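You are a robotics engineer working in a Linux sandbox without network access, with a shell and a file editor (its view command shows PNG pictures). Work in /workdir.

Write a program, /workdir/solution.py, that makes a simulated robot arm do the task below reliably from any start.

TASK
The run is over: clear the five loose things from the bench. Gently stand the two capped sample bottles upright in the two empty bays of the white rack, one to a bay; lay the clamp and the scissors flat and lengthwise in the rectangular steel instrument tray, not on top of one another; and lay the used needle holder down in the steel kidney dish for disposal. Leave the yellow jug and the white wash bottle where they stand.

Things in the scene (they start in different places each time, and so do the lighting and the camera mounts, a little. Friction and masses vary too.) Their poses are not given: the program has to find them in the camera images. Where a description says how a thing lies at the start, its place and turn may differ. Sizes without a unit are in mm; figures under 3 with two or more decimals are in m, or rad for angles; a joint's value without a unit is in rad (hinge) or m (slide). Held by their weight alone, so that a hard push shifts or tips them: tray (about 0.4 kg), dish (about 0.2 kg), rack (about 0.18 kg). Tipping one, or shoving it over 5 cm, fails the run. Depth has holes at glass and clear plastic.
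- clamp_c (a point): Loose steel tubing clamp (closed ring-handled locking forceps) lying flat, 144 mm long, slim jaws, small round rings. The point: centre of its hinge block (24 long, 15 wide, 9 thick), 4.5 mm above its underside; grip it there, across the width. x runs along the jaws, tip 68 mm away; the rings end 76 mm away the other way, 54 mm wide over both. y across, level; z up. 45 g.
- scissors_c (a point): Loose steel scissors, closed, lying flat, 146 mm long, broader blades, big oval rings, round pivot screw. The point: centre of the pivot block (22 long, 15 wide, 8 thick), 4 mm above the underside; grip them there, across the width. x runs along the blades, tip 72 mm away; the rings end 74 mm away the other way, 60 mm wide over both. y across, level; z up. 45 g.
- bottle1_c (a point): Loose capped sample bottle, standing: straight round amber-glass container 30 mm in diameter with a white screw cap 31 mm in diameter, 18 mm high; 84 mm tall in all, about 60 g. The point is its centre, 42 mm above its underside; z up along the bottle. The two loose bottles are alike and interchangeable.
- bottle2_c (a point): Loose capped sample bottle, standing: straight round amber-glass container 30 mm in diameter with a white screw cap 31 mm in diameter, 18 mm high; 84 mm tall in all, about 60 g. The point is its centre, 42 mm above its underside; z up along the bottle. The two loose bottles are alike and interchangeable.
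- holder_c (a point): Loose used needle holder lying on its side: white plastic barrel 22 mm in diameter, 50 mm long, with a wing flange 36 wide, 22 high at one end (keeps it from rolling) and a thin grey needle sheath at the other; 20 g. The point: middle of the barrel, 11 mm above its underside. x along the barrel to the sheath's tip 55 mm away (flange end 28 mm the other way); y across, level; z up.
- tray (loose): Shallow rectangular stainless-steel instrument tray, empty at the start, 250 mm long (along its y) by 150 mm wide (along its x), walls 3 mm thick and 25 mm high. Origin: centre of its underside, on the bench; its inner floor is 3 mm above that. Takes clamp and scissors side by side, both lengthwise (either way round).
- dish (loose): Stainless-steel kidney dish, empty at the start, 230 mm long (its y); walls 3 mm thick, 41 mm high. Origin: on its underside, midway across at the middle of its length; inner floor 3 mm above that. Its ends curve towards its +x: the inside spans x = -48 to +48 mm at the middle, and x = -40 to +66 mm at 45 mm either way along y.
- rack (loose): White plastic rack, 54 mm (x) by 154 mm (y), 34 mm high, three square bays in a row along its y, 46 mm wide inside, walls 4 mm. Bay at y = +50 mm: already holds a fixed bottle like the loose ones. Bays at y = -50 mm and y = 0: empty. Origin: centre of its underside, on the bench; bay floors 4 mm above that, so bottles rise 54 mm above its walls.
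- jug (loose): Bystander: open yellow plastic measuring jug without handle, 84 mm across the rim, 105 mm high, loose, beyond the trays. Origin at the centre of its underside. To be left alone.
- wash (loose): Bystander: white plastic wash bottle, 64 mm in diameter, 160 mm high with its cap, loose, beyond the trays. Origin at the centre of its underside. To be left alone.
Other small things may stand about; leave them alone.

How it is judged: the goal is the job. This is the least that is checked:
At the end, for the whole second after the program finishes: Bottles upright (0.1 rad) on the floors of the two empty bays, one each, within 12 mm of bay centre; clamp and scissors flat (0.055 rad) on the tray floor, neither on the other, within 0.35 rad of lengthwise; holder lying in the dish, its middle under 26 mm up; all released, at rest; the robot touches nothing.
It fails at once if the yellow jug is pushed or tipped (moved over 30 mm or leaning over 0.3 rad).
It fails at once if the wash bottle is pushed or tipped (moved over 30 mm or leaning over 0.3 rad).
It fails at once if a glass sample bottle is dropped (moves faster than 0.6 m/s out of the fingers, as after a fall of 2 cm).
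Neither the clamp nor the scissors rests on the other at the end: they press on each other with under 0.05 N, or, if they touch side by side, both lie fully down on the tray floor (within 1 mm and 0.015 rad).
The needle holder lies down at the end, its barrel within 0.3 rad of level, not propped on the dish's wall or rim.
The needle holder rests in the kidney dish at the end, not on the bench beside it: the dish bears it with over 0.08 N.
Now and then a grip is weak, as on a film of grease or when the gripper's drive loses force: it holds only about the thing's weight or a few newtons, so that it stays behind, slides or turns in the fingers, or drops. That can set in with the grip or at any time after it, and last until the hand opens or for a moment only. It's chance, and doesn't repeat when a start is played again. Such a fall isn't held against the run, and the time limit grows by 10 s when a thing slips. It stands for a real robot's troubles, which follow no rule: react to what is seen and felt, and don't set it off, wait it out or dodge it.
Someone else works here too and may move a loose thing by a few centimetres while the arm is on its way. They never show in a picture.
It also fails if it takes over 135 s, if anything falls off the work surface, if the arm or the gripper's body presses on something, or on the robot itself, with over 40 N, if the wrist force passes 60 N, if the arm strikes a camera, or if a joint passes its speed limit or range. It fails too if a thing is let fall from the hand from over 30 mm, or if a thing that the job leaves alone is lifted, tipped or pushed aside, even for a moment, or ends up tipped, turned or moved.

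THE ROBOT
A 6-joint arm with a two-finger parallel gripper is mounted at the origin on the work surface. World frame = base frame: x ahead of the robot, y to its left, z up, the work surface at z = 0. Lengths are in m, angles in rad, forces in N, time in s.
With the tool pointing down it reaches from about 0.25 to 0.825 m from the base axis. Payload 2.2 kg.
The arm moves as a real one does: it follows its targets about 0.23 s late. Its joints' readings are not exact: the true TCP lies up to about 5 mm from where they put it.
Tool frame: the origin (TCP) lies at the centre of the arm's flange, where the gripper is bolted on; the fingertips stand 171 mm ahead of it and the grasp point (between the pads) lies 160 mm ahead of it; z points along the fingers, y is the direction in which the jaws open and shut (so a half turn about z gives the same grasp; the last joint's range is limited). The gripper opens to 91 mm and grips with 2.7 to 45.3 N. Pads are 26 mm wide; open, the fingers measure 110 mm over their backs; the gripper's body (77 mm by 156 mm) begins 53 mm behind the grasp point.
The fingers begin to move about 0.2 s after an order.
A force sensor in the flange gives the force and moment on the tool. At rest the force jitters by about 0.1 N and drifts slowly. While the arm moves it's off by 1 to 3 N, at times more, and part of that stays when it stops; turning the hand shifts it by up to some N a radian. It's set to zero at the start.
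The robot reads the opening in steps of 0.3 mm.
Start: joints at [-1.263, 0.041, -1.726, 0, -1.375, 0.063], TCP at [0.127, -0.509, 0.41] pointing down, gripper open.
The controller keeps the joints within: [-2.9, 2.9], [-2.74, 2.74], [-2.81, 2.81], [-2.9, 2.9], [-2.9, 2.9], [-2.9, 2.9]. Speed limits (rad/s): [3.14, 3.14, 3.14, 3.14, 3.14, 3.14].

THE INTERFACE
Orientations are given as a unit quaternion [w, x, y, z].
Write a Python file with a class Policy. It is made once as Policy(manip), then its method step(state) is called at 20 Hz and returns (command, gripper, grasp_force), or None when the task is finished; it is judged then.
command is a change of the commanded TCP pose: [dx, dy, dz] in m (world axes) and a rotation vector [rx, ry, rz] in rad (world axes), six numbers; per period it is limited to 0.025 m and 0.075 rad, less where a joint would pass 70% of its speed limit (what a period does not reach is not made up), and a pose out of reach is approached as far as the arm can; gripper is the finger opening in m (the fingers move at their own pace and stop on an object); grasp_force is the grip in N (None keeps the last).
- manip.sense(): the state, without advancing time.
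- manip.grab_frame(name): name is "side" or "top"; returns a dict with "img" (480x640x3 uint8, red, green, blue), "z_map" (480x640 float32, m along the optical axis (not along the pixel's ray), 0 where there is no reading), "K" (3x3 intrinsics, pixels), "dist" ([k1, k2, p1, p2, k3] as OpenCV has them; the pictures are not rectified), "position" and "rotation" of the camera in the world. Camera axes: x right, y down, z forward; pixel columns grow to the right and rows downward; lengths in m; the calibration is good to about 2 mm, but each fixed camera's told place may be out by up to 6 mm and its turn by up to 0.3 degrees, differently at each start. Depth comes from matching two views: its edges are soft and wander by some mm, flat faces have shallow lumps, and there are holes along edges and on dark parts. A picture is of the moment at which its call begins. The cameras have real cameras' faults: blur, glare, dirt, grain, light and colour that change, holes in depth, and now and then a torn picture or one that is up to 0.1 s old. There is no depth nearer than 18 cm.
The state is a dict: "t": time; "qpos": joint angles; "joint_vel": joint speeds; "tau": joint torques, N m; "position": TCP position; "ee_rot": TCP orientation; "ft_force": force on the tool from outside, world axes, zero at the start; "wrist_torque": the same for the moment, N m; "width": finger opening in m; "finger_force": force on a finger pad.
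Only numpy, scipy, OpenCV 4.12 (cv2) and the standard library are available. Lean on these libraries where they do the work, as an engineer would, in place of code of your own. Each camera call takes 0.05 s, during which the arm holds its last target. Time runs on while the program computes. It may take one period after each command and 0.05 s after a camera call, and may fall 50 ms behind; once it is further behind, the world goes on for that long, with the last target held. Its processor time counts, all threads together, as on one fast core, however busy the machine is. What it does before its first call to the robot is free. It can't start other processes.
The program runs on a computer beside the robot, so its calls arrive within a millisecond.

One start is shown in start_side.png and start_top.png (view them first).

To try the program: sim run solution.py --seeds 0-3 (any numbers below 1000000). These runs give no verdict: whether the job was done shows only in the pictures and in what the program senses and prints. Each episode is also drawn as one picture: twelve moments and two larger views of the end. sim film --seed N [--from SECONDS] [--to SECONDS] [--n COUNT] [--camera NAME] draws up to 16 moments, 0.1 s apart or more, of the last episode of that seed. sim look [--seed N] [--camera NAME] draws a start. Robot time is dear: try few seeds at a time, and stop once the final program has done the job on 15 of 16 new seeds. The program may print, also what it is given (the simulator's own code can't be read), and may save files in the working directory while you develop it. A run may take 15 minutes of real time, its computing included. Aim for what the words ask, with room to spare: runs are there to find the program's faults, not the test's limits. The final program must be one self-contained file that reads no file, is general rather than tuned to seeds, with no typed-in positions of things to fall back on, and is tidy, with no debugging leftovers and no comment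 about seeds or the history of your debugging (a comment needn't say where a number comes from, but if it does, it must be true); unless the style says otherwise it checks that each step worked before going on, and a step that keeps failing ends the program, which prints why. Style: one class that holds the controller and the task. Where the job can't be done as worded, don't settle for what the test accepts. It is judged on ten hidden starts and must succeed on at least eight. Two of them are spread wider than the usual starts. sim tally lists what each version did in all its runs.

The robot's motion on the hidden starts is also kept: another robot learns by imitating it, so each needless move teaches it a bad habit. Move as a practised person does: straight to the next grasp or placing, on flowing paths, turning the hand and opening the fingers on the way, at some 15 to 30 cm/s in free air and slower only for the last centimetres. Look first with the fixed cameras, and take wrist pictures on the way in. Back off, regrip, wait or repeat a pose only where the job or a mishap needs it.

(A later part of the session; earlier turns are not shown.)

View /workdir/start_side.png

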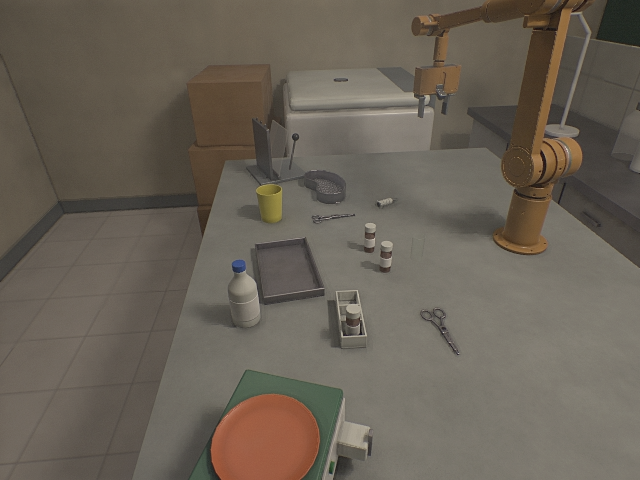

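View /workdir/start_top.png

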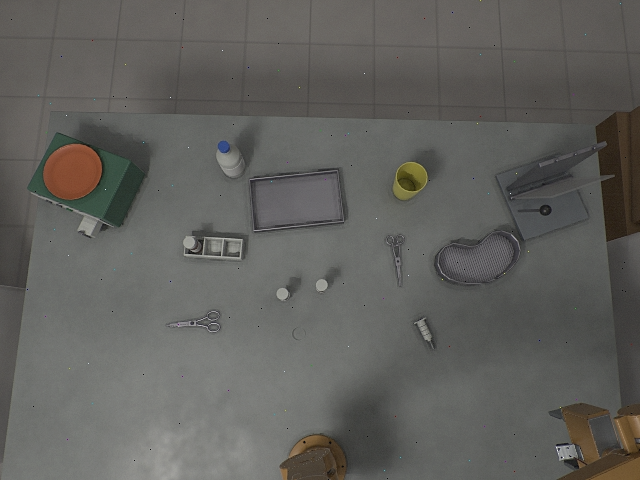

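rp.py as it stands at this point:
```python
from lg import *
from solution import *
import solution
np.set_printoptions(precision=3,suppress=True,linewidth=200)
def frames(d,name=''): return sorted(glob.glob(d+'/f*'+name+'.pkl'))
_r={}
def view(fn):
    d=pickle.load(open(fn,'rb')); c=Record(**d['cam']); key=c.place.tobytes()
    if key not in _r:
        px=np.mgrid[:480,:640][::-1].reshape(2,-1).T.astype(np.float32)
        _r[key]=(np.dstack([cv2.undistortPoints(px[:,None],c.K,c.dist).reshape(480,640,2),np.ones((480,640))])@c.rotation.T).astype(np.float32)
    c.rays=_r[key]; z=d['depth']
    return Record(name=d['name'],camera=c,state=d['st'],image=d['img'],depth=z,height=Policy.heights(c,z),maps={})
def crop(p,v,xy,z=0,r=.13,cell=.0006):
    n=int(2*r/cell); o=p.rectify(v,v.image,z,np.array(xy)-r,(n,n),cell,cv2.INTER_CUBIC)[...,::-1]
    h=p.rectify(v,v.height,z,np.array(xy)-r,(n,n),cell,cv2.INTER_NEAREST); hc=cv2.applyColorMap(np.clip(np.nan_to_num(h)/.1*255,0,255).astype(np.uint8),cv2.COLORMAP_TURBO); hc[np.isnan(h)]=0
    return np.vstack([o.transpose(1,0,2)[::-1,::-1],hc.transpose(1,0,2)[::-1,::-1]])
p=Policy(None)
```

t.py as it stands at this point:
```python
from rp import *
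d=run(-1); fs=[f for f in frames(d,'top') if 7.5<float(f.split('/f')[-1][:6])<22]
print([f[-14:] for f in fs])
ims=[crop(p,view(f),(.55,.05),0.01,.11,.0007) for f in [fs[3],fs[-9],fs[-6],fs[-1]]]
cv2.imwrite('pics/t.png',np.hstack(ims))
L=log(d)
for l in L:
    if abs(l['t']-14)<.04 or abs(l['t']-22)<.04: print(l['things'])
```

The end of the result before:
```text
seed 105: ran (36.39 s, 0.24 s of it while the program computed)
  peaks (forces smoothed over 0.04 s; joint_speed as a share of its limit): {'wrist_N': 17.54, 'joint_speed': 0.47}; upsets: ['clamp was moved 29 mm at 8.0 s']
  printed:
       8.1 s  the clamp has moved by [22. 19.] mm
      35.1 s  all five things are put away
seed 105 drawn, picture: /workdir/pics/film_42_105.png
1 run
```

```bash
cd /workdir && sim run solution.py --seeds 200-203
```

```text
seed 200: ran (36.16 s, 0.36 s of it while the program computed)
  peaks (forces smoothed over 0.04 s; joint_speed as a share of its limit): {'wrist_N': 15.35, 'joint_speed': 0.37}
  printed:
      34.9 s  all five things are put away
seed 201: ran (37.78 s, 0.38 s of it while the program computed)
  peaks (forces smoothed over 0.04 s; joint_speed as a share of its limit): {'wrist_N': 15.08, 'joint_speed': 0.43}
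  printed:
      36.5 s  all five things are put away
seed 202: ran (38.54 s, 0.39 s of it while the program computed)
  peaks (forces smoothed over 0.04 s; joint_speed as a share of its limit): {'wrist_N': 17.64, 'joint_speed': 0.44}
  printed:
      37.2 s  all five things are put away
seed 203: ran (36.26 s, 0.46 s of it while the program computed)
  peaks (forces smoothed over 0.04 s; joint_speed as a share of its limit): {'wrist_N': 16.89, 'joint_speed': 0.41}; upsets: ['clamp was moved 23 mm at 13.9 s']
  printed:
      14.2 s  the clamp has moved by [-10.  20.] mm
      35.0 s  all five things are put away
seed 200 drawn, picture: /workdir/pics/film_46_200.png
seed 201 drawn, picture: /workdir/pics/film_46_201.png
seed 202 drawn, picture: /workdir/pics/film_46_202.png
seed 203 drawn, picture: /workdir/pics/film_46_203.png
4 run
```

```bash
cd /workdir && cat > ends.py <<'E'
import sys,glob,cv2,numpy as np,os
rows=[]
for s in sys.argv[1:]:
    f=max(glob.glob(f'pics/film_*_{s}.png'),key=os.path.getmtime); im=cv2.imread(f)[675:]
    r=np.hstack([im[90:370,20:590],im[90:370,700:1130]]); r=cv2.resize(r,None,fx=1.5,fy=1.5,interpolation=cv2.INTER_CUBIC)
    cv2.putText(r,s,(5,25),0,.9,(0,255,255),2); rows.append(r)
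cv2.imwrite('pics/ends.png',np.vstack(rows))
E
python3 ends.py 200 201 202 203
```

View /workdir/pics/ends.png

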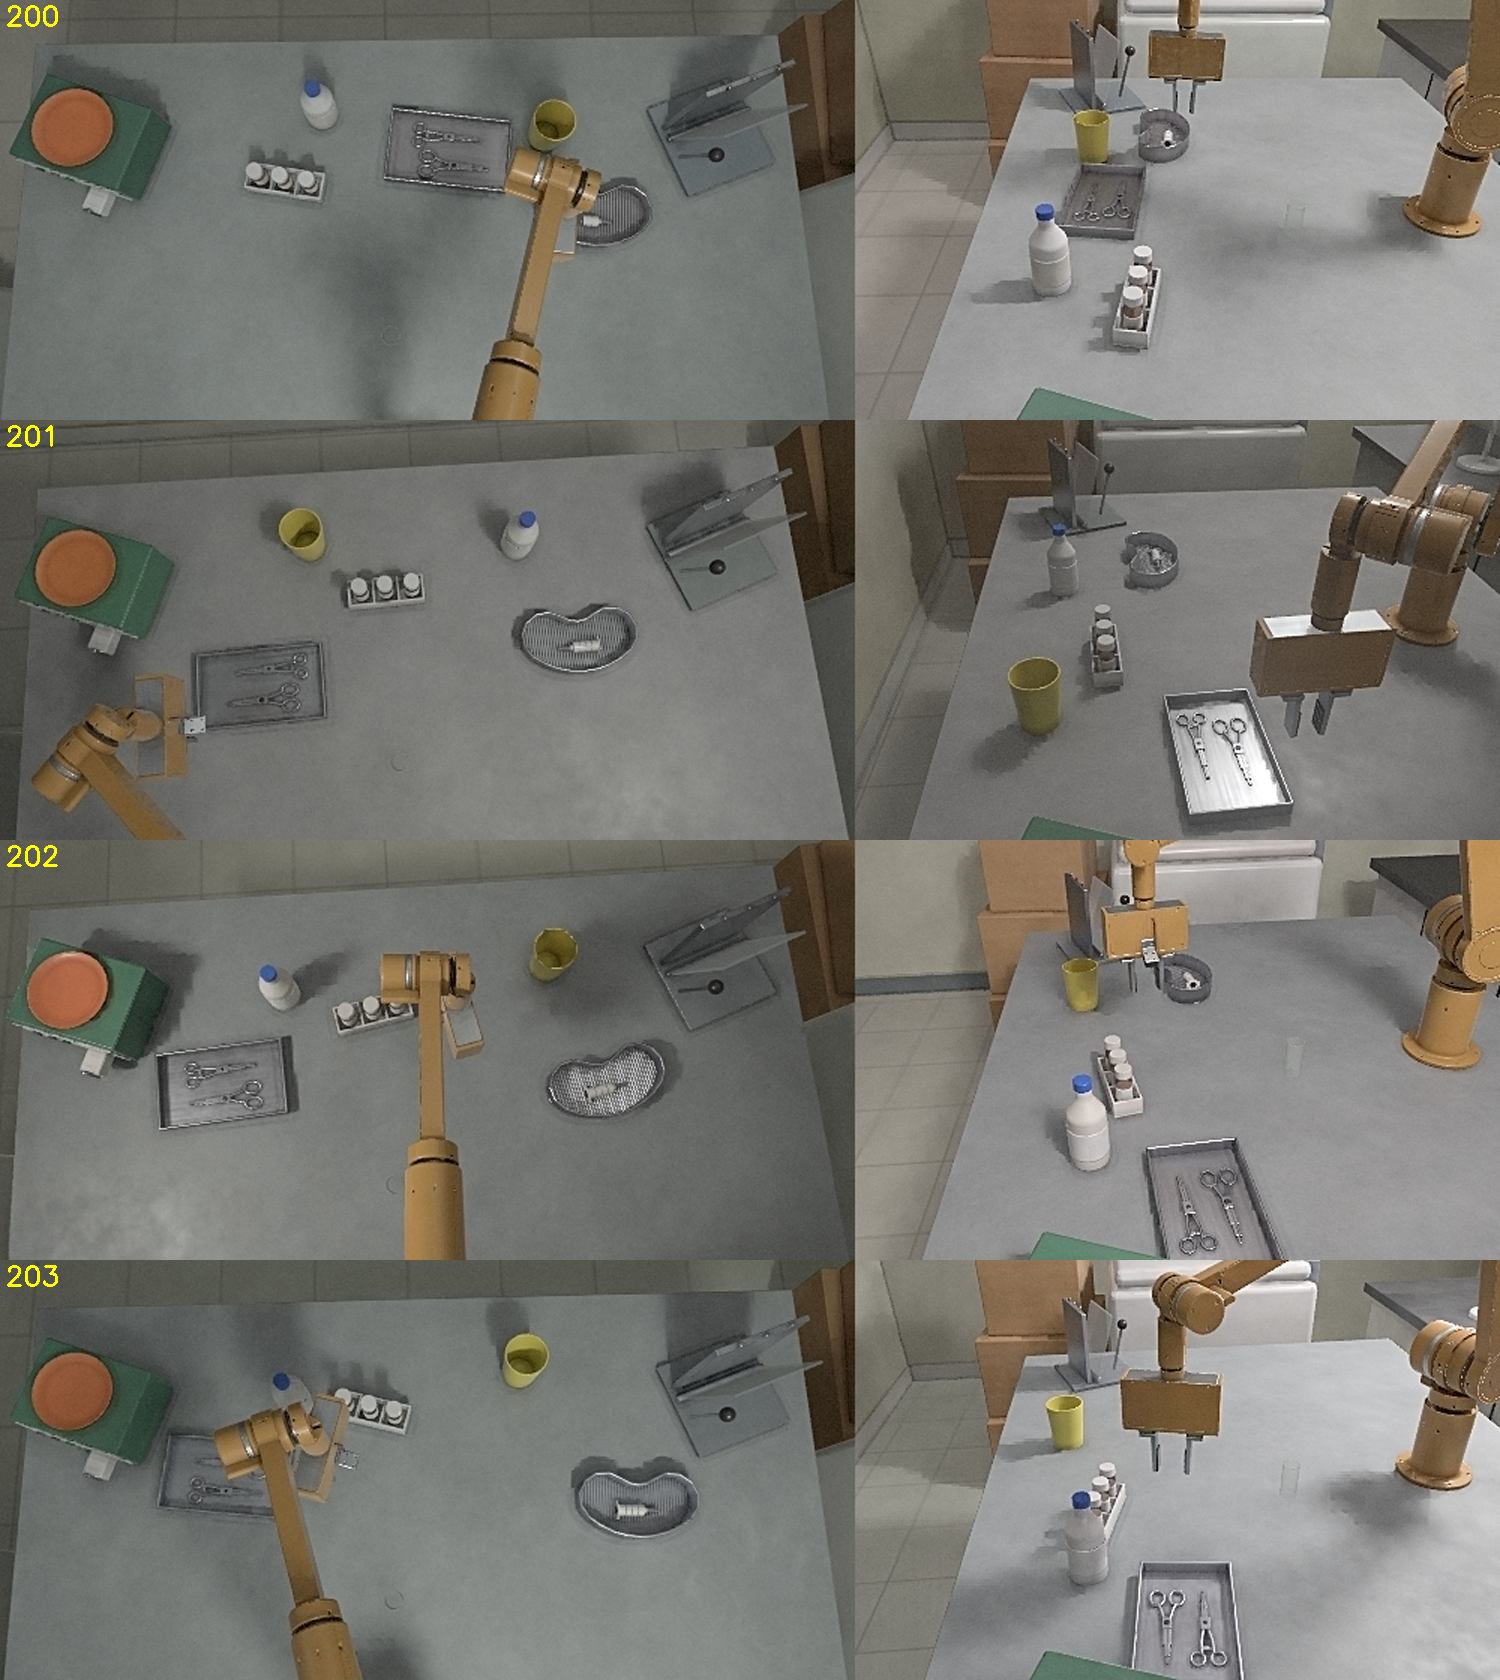

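```bash
cd /workdir && sim run solution.py --seeds 204-207 && python3 ends.py 204 205 206 207
```

View /workdir/pics/ends.png

```text
seed 204: ran (36.31 s, 0.31 s of it while the program computed)
  peaks (forces smoothed over 0.04 s; joint_speed as a share of its limit): {'wrist_N': 15.85, 'joint_speed': 0.48}
  printed:
      35.0 s  all five things are put away
seed 205: ran (40.5 s, 0.3 s of it while the program computed)
  peaks (forces smoothed over 0.04 s; joint_speed as a share of its limit): {'wrist_N': 16.97, 'joint_speed': 0.48}; upsets: ['clamp was moved 21 mm at 4.7 s']
  printed:
       5.5 s  the clamp has moved by [ -3. -22.] mm
      39.2 s  all five things are put away
seed 206: ran (39.8 s, 0.35 s of it while the program computed)
  peaks (forces smoothed over 0.04 s; joint_speed as a share of its limit): {'wrist_N': 15.5, 'joint_speed': 0.36}; upsets: ['clamp was moved 22 mm at 21.9 s']
  printed:
      22.3 s  the clamp has moved by [-11.  20.] mm
      38.5 s  all five things are put away
seed 207: ran (38.24 s, 0.34 s of it while the program computed)
  peaks (forces smoothed over 0.04 s; joint_speed as a share of its limit): {'wrist_N': 21.78, 'joint_speed': 0.36}; upsets: ['clamp was moved 16 mm at 9.0 s']
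  printed:
      10.2 s  the clamp has moved by [16.  2.] mm
      36.9 s  all five things are put away
seed 204 drawn, picture: /workdir/pics/film_50_204.png
seed 205 drawn, picture: /workdir/pics/film_50_205.png
seed 206 drawn, picture: /workdir/pics/film_50_206.png
seed 207 drawn, picture: /workdir/pics/film_50_207.png
4 run
```

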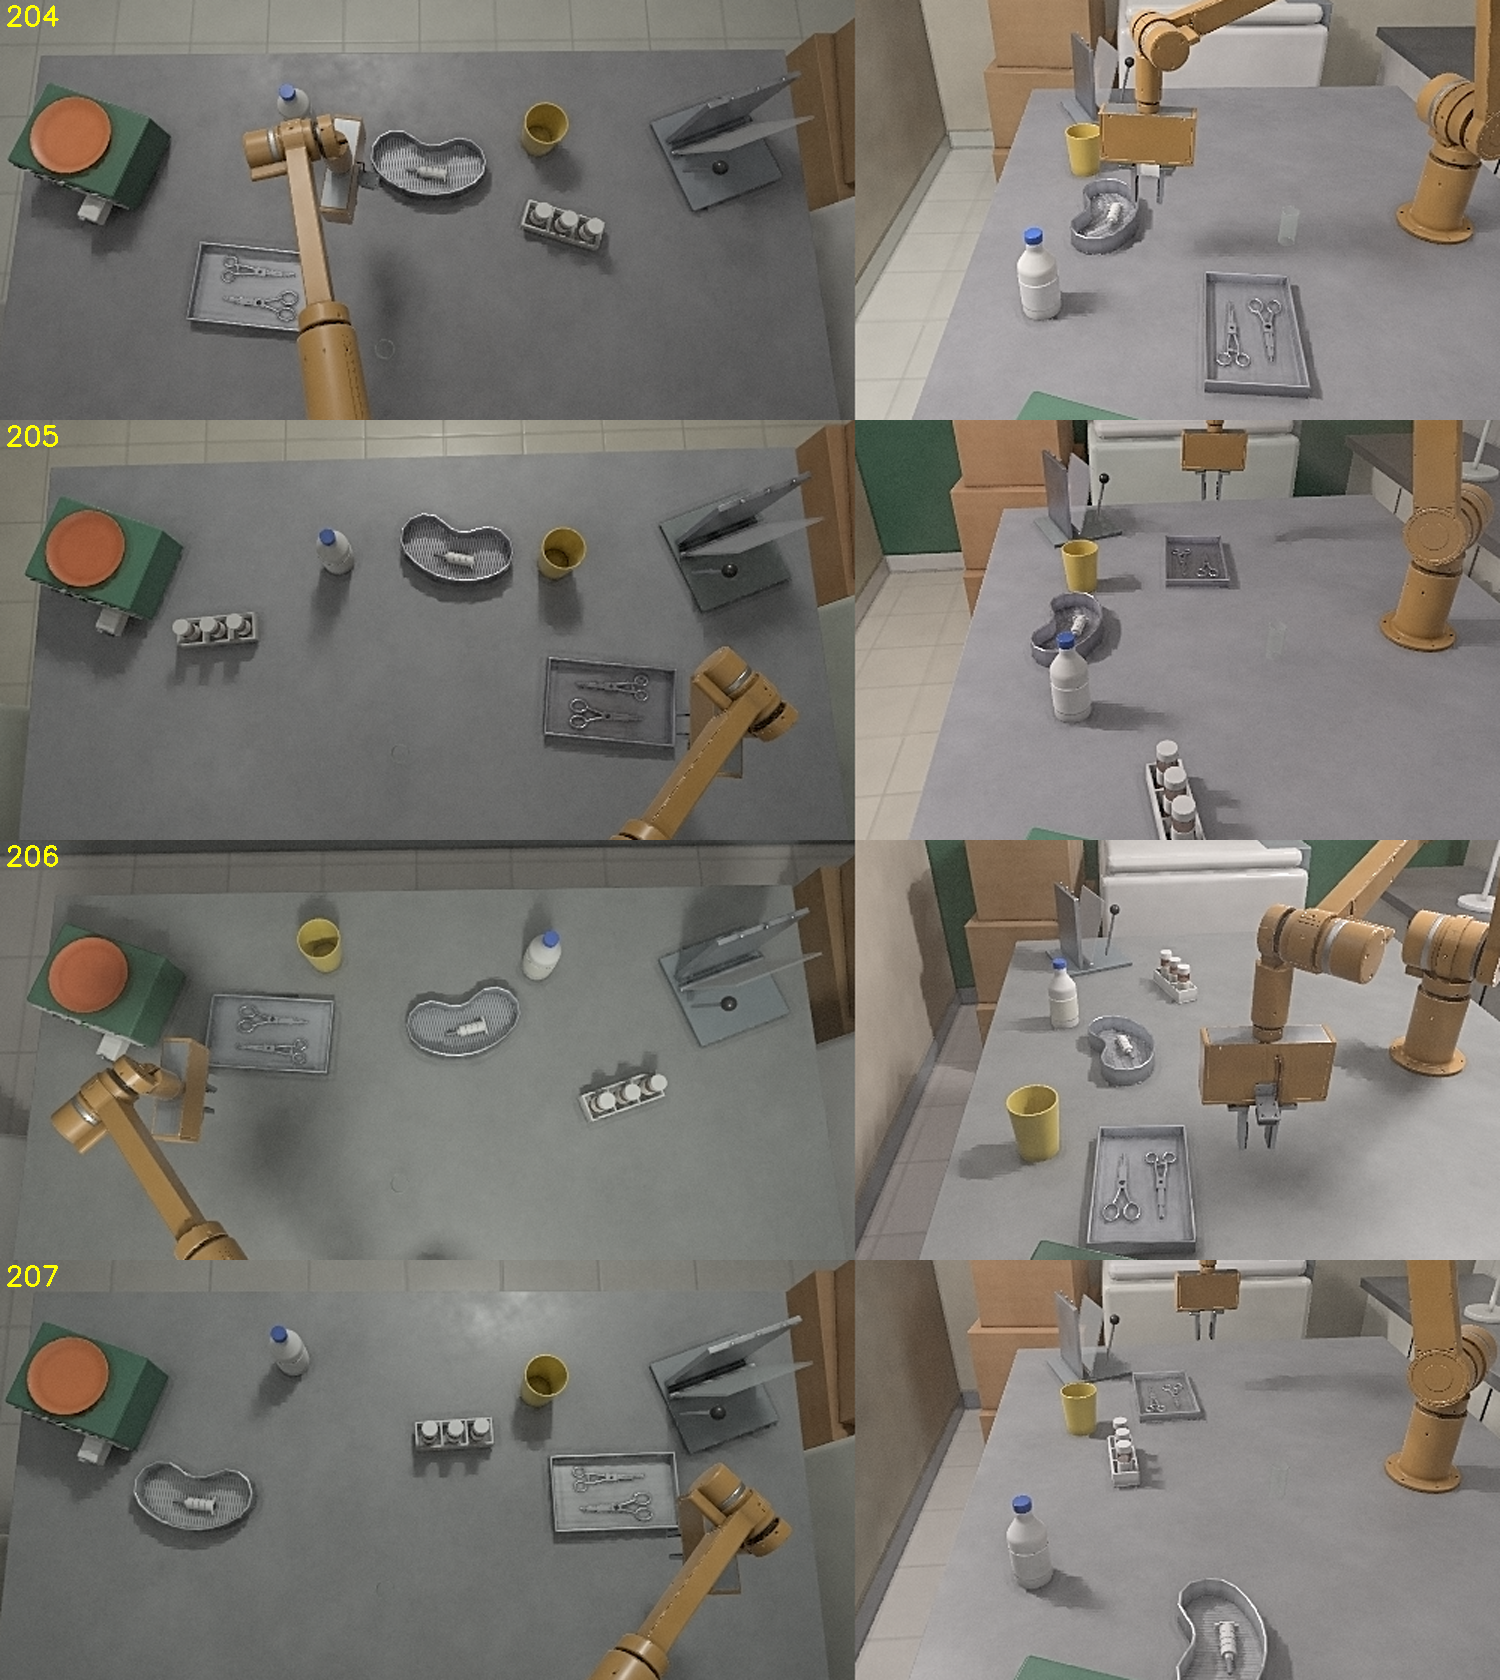

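```bash
cd /workdir && sim run solution.py --seeds 208-211 && python3 ends.py 208 209 210 211
```

View /workdir/pics/ends.png

```text
seed 208: ran (40.33 s, 0.38 s of it while the program computed)
  peaks (forces smoothed over 0.04 s; joint_speed as a share of its limit): {'wrist_N': 16.69, 'joint_speed': 0.48}
  printed:
      37.6 s  cannot see the bottle
      39.0 s  all five things are put away
seed 209: ran (37.21 s, 0.26 s of it while the program computed)
  peaks (forces smoothed over 0.04 s; joint_speed as a share of its limit): {'wrist_N': 15.53, 'joint_speed': 0.41}
  printed:
      35.9 s  all five things are put away
seed 210: ran (44.88 s, 0.42 s of it while the program computed)
  peaks (forces smoothed over 0.04 s; joint_speed as a share of its limit): {'wrist_N': 17.22, 'joint_speed': 0.39}; upsets: ['clamp was moved 23 mm at 2.1 s']
  printed:
       2.8 s  the clamp has moved by [ -1. -79.] mm
       5.2 s  no firm grip on the clamp: 1 mm, 0 N
      43.6 s  all five things are put away
seed 211: ran (37.98 s, 0.38 s of it while the program computed)
  peaks (forces smoothed over 0.04 s; joint_speed as a share of its limit): {'wrist_N': 14.48, 'joint_speed': 0.44}; upsets: ['clamp was moved 22 mm at 4.9 s']
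  printed:
       5.6 s  the clamp has moved by [21.  8.] mm
      36.7 s  all five things are put away
seed 208 drawn, picture: /workdir/pics/film_54_208.png
seed 209 drawn, picture: /workdir/pics/film_54_209.png
seed 210 drawn, picture: /workdir/pics/film_54_210.png
seed 211 drawn, picture: /workdir/pics/film_54_211.png
4 run
```

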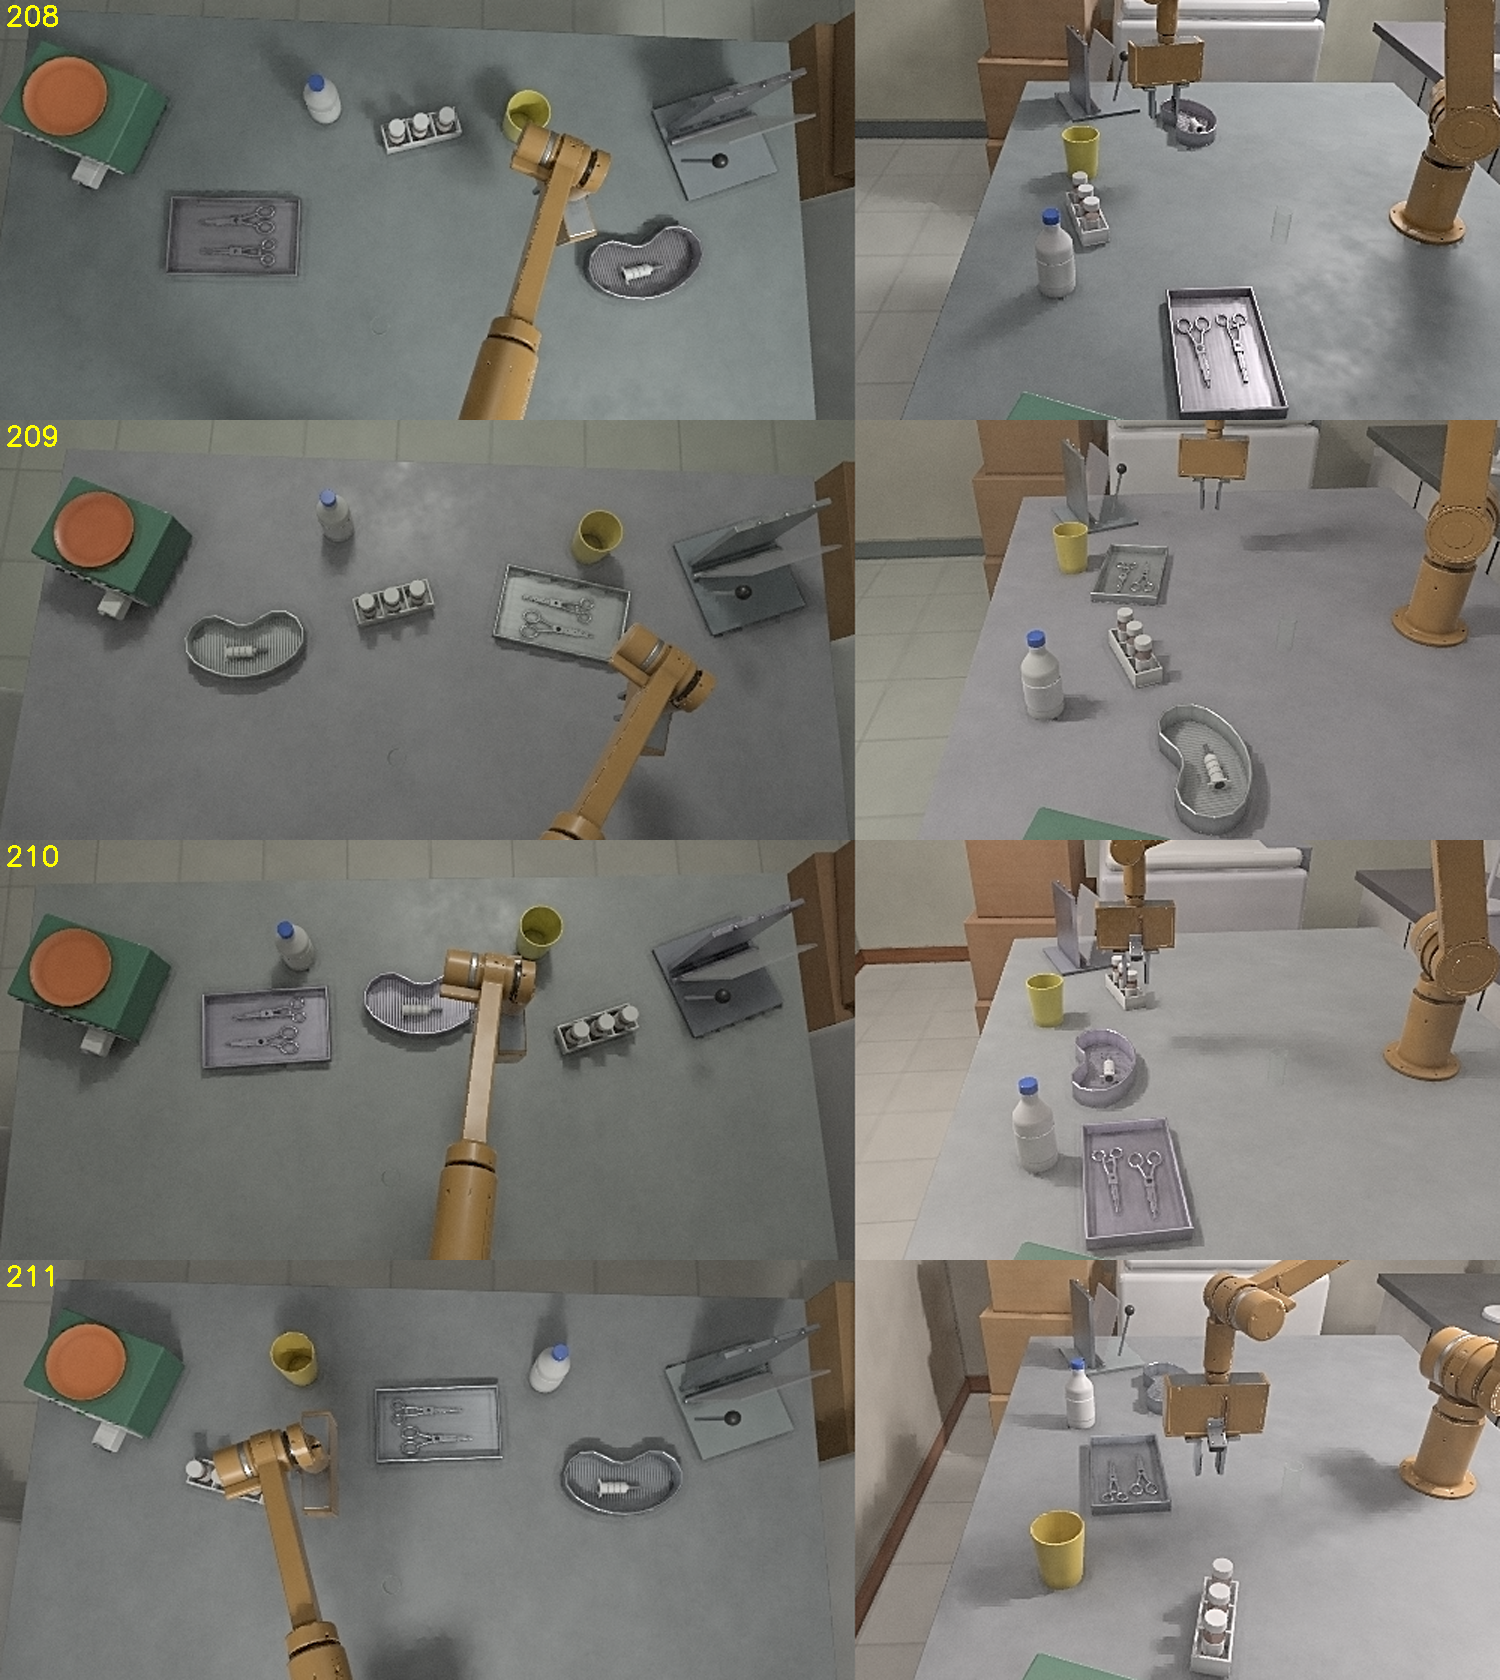

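```bash
cd /workdir && cat dev.py > short.py && cat >> short.py <<'E'
_B2=Policy
class Policy(_B2):
    def step(s,st):
        if st['t']>7.5: return None
        return super().step(st)
    def track(s,v,t):
        r=super().track(v,t)
        if t.kind=='clamp': print('%.2f'%v.state['t'],v.name,r,np.round(t.pose,3),t.doubts,t.side)
        return r
E
sim run short.py --seeds 210; cat > t.py <<'E'
from rp import *
d=run(-1); fs=frames(d); print([f[-15:] for f in fs])
L=log(d); c=[t for t in L[0]['things'] if t[0]=='clamp'][0][1]; print(L[0]['things'])
ims=[crop(p,view(f),c[:2],0.005,.15,.001)[:300] for f in fs[:12]]
for i,f in zip(ims,fs): pass
while len(ims)%4: ims.append(ims[0]*0)
cv2.imwrite('pics/t.png',np.vstack([np.hstack(ims[i:i+4]) for i in range(0,len(ims),4)]))
E
python3 t.py
```

View /workdir/pics/t.png

```text
seed 210: ran (8.81 s, 0.21 s of it while the program computed)
  peaks (forces smoothed over 0.04 s; joint_speed as a share of its limit): {'wrist_N': 15.0, 'joint_speed': 0.25}; upsets: ['clamp was moved 23 mm at 1.8 s']
  printed:
    0.76 top True [ 0.447 -0.236  1.611] 0 namespace(bias=array([ 0.011     , -0.0042    , -0.10356421]), quality=np.float64(0.4582287532747439), seen=np.float64(1.0))
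    1.36 top True [ 0.447 -0.236  1.611] 0 namespace(bias=array([ 0.011     , -0.0042    , -0.10356421]), quality=np.float64(0.4582287532747439), seen=np.float64(1.0))
    1.76 top True [ 0.447 -0.236  1.611] 0 namespace(bias=array([ 0.011     , -0.0042    , -0.10356421]), quality=np.float64(0.4582287532747439), seen=np.float64(1.0))
    2.06 top False [ 0.447 -0.236  1.611] 0 namespace(bias=array([ 0.011     , -0.0042    , -0.10356421]), quality=np.float64(0.4582287532747439), seen=np.float64(1.0))
       2.3 s  the clamp has moved by [-21. -15.] mm
    2.31 side True [ 0.427 -0.251  1.617] 0 namespace(bias=array([ 0.011     , -0.0042    , -0.10356421]), quality=np.float64(0.4582287532747439), seen=np.float64(1.0))
    2.81 top False [ 0.427 -0.251  1.617] 0 namespace(bias=array([ 0.011     , -0.0042    , -0.10356421]), quality=np.float64(0.4582287532747439), seen=np.float64(1.0))
    3.06 side False [ 0.427 -0.251  1.617] 0 namespace(bias=array([ 0.011     , -0.0042    , -0.10356421]), quality=np.float64(0.4582287532747439), seen=np.float64(1.0))
       4.1 s  feel True z=0.4 lowest -8.0 level 0.0 off [-1.8  5.2  0. ]
       4.8 s  grip clamp [ 0.427 -0.251  1.617] z 2.1  w 14.8 f 25.0 tip [ 0.1 -0.   1.7]
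seed 210 drawn, picture: /workdir/pics/film_55_210.png
1 run
['f000.00_top.pkl', '000.36_side.pkl', 'f000.76_top.pkl', 'f001.36_top.pkl', 'f001.76_top.pkl', 'f002.06_top.pkl', '002.31_side.pkl', 'f002.81_top.pkl', '003.06_side.pkl', 'f004.31_top.pkl', 'f005.16_top.pkl', 'f005.96_top.pkl', 'f006.56_top.pkl', 'f006.96_top.pkl', '007.26_side.pkl']
[('tray', array([0.633, 0.296, 0.048]), False, True), ('dish', array([ 0.651, -0.016, -0.008]), False, True), ('rack', array([ 0.610, -0.363,  0.312]), False, True), ('bottle', array([ 0.439, -0.096,  0.000]), False, True), ('bottle', array([0.482, 0.232, 0.000]), False, True), ('holder', array([ 0.511, -0.079,  4.335]), False, True), ('scissors', array([0.316, 0.356, 2.255]), False, True), ('clamp', array([ 0.447, -0.236,  1.611]), False, True)]
```

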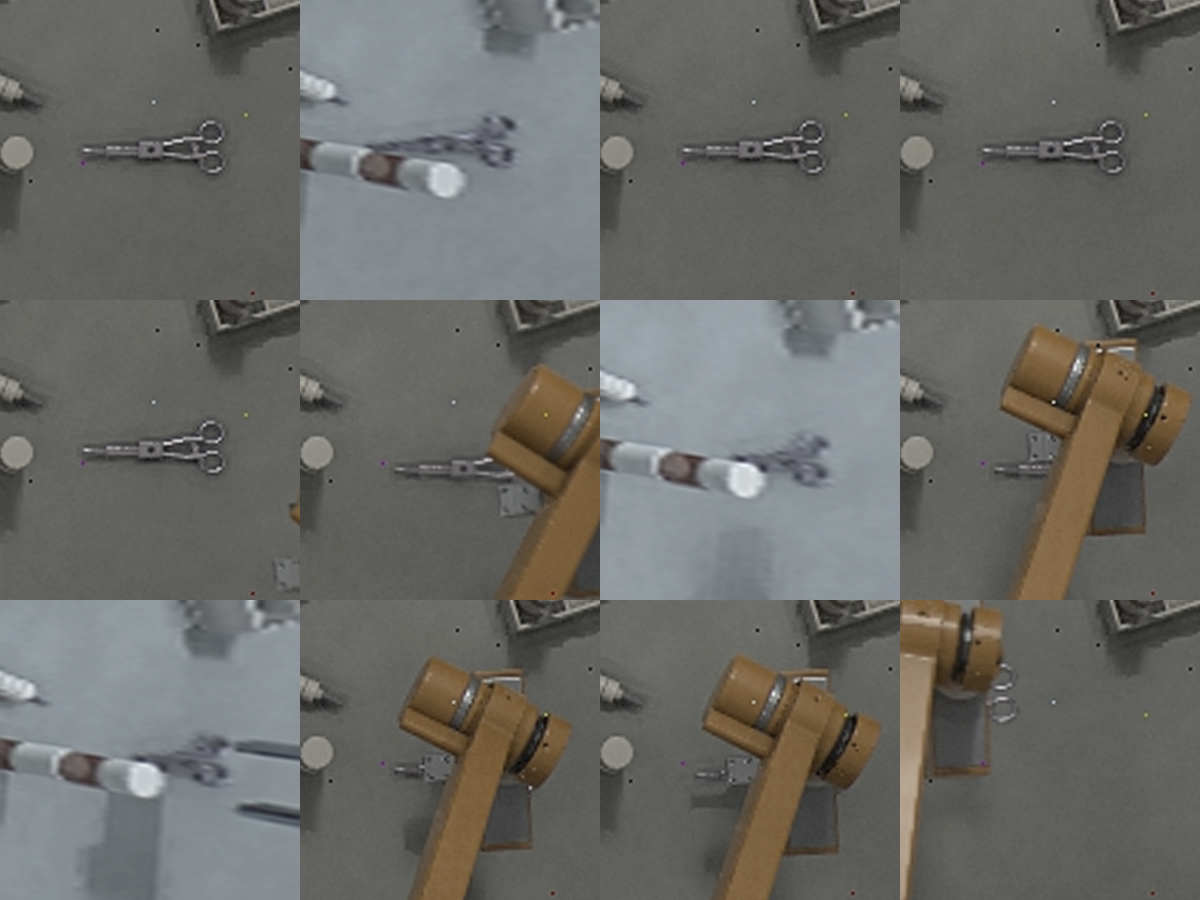

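```bash
cd /workdir && sim run solution.py --seeds 212-215 && python3 ends.py 212 213 214 215; sim tally | tail -5; grep -nE "seed|open\(|pickle|TODO|debug" solution.py; python3 -m pyflakes solution.py 2>&1 | head
```

View /workdir/pics/ends.png

```text
seed 212: ran (35.5 s, 0.45 s of it while the program computed)
  peaks (forces smoothed over 0.04 s; joint_speed as a share of its limit): {'wrist_N': 17.75, 'joint_speed': 0.45}
  printed:
      34.2 s  all five things are put away
seed 213: ran (34.32 s, 0.42 s of it while the program computed)
  peaks (forces smoothed over 0.04 s; joint_speed as a share of its limit): {'wrist_N': 18.51, 'joint_speed': 0.43}
  printed:
      33.0 s  all five things are put away
seed 214: ran (38.55 s, 0.4 s of it while the program computed)
  peaks (forces smoothed over 0.04 s; joint_speed as a share of its limit): {'wrist_N': 16.56, 'joint_speed': 0.45}; upsets: ['clamp was moved 24 mm at 2.0 s']
  printed:
       2.2 s  the clamp has moved by [ 14. -19.] mm
      37.2 s  all five things are put away
seed 215: ran (37.2 s, 0.4 s of it while the program computed)
  peaks (forces smoothed over 0.04 s; joint_speed as a share of its limit): {'wrist_N': 18.84, 'joint_speed': 0.35}; upsets: ['clamp was moved 25 mm at 4.8 s']
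  printed:
       5.3 s  the clamp has moved by [-16.  19.] mm
      35.9 s  all five things are put away
seed 212 drawn, picture: /workdir/pics/film_59_212.png
seed 213 drawn, picture: /workdir/pics/film_59_213.png
seed 214 drawn, picture: /workdir/pics/film_59_214.png
seed 215 drawn, picture: /workdir/pics/film_59_215.png
4 run
version 12, fault.py: 1 runs, on seeds 8; peak wrist force 38 N, highest fall 9 mm, largest shift of a thing to be left alone 0 mm
version 13, solution.py: 8 runs, on seeds 100-107; peak wrist force 19 N, highest fall 13 mm, largest shift of a thing to be left alone 0 mm
version 14, dev.py: 2 runs, on seeds 105-106; peak wrist force 18 N, highest fall 3 mm, largest shift of a thing to be left alone 0 mm
version 15, solution.py as it stands: 17 runs, on seeds 105,200-215; peak wrist force 22 N, highest fall 0 mm, largest shift of a thing to be left alone 0 mm
version 16, short.py: 1 runs, on seeds 210; peak wrist force 15 N, highest fall 0 mm, largest shift of a thing to be left alone 0 mm
```

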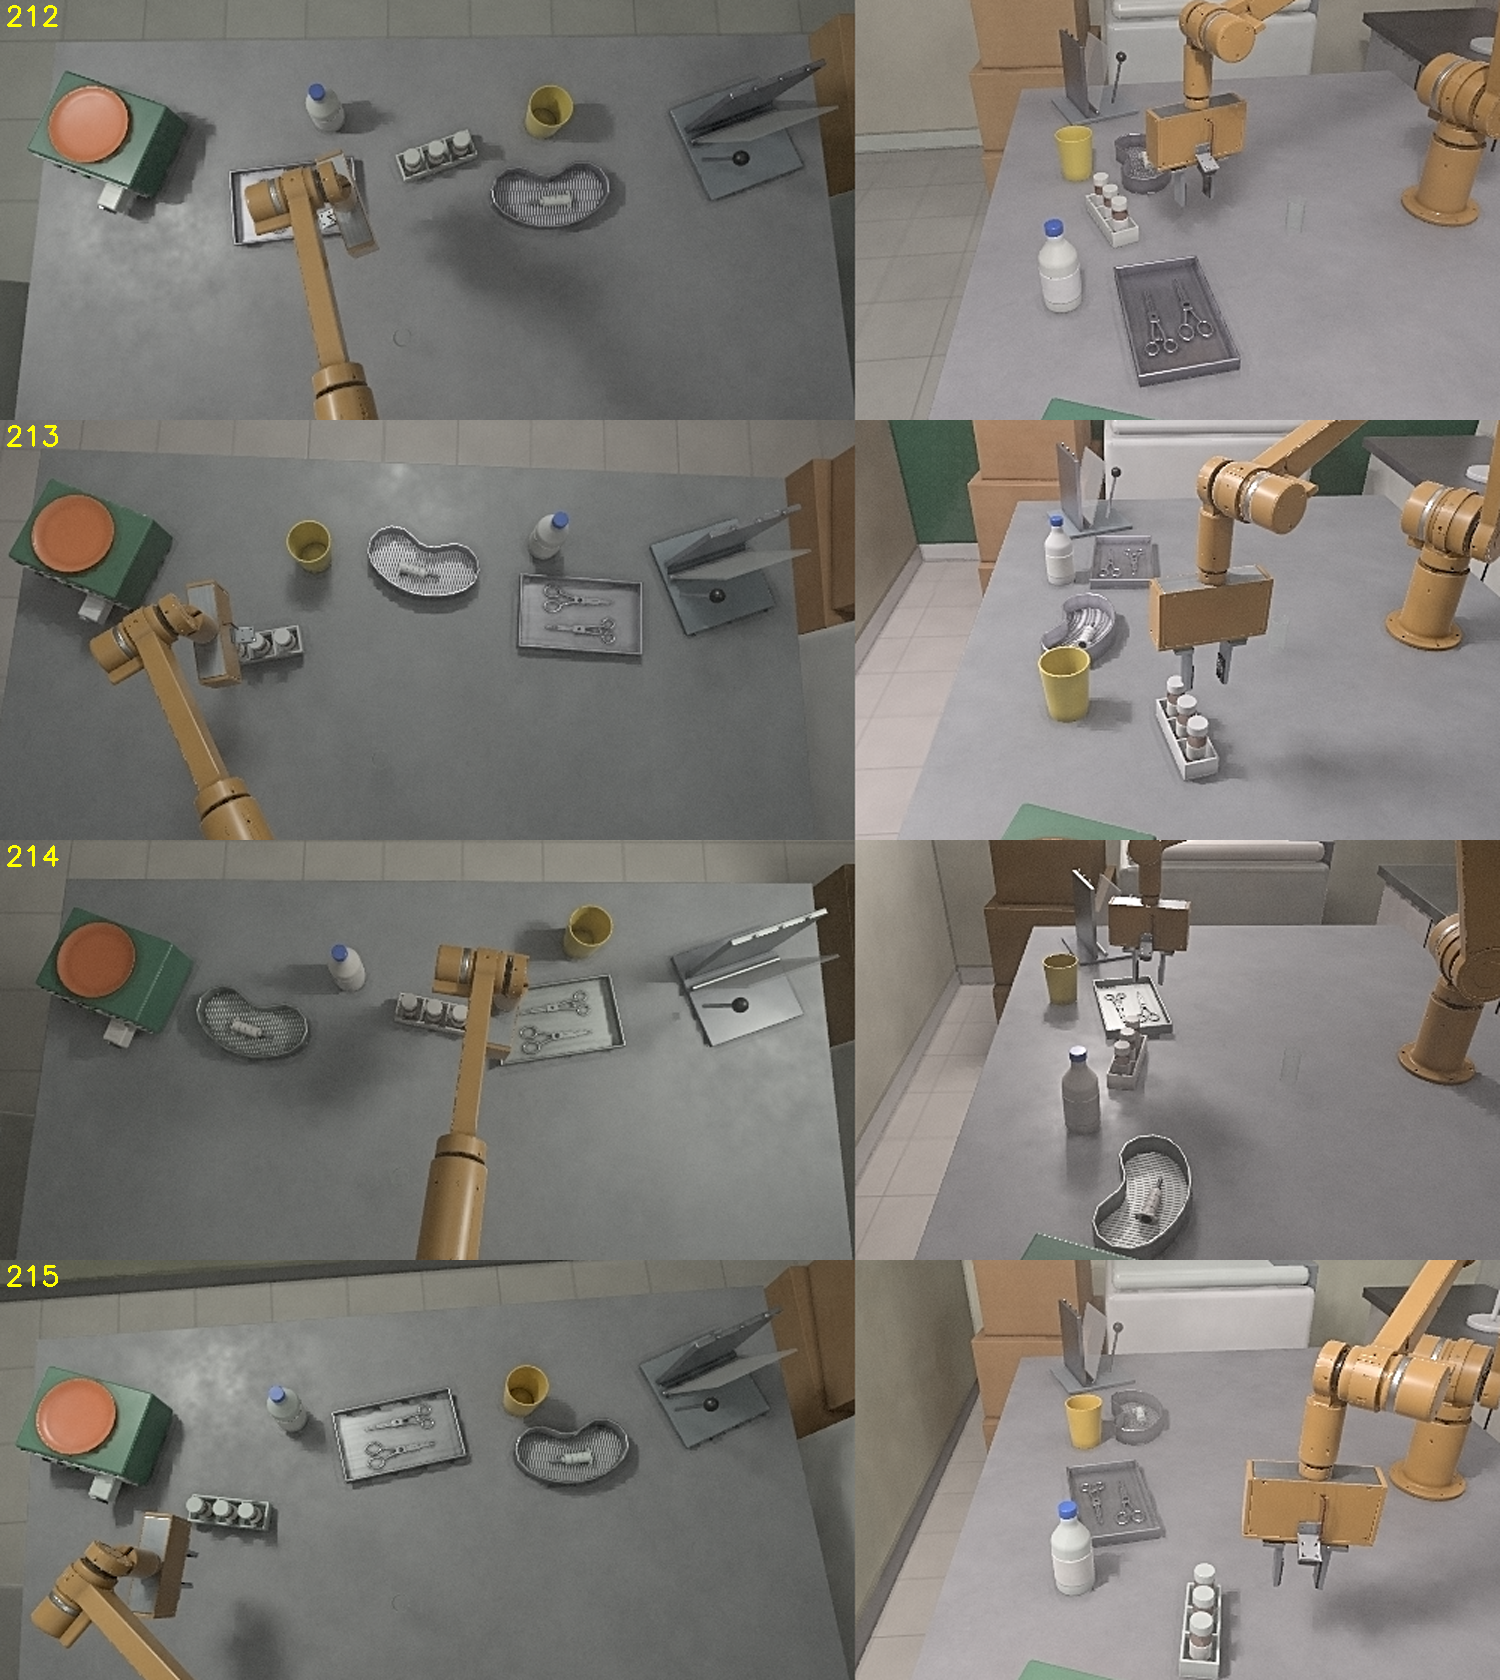

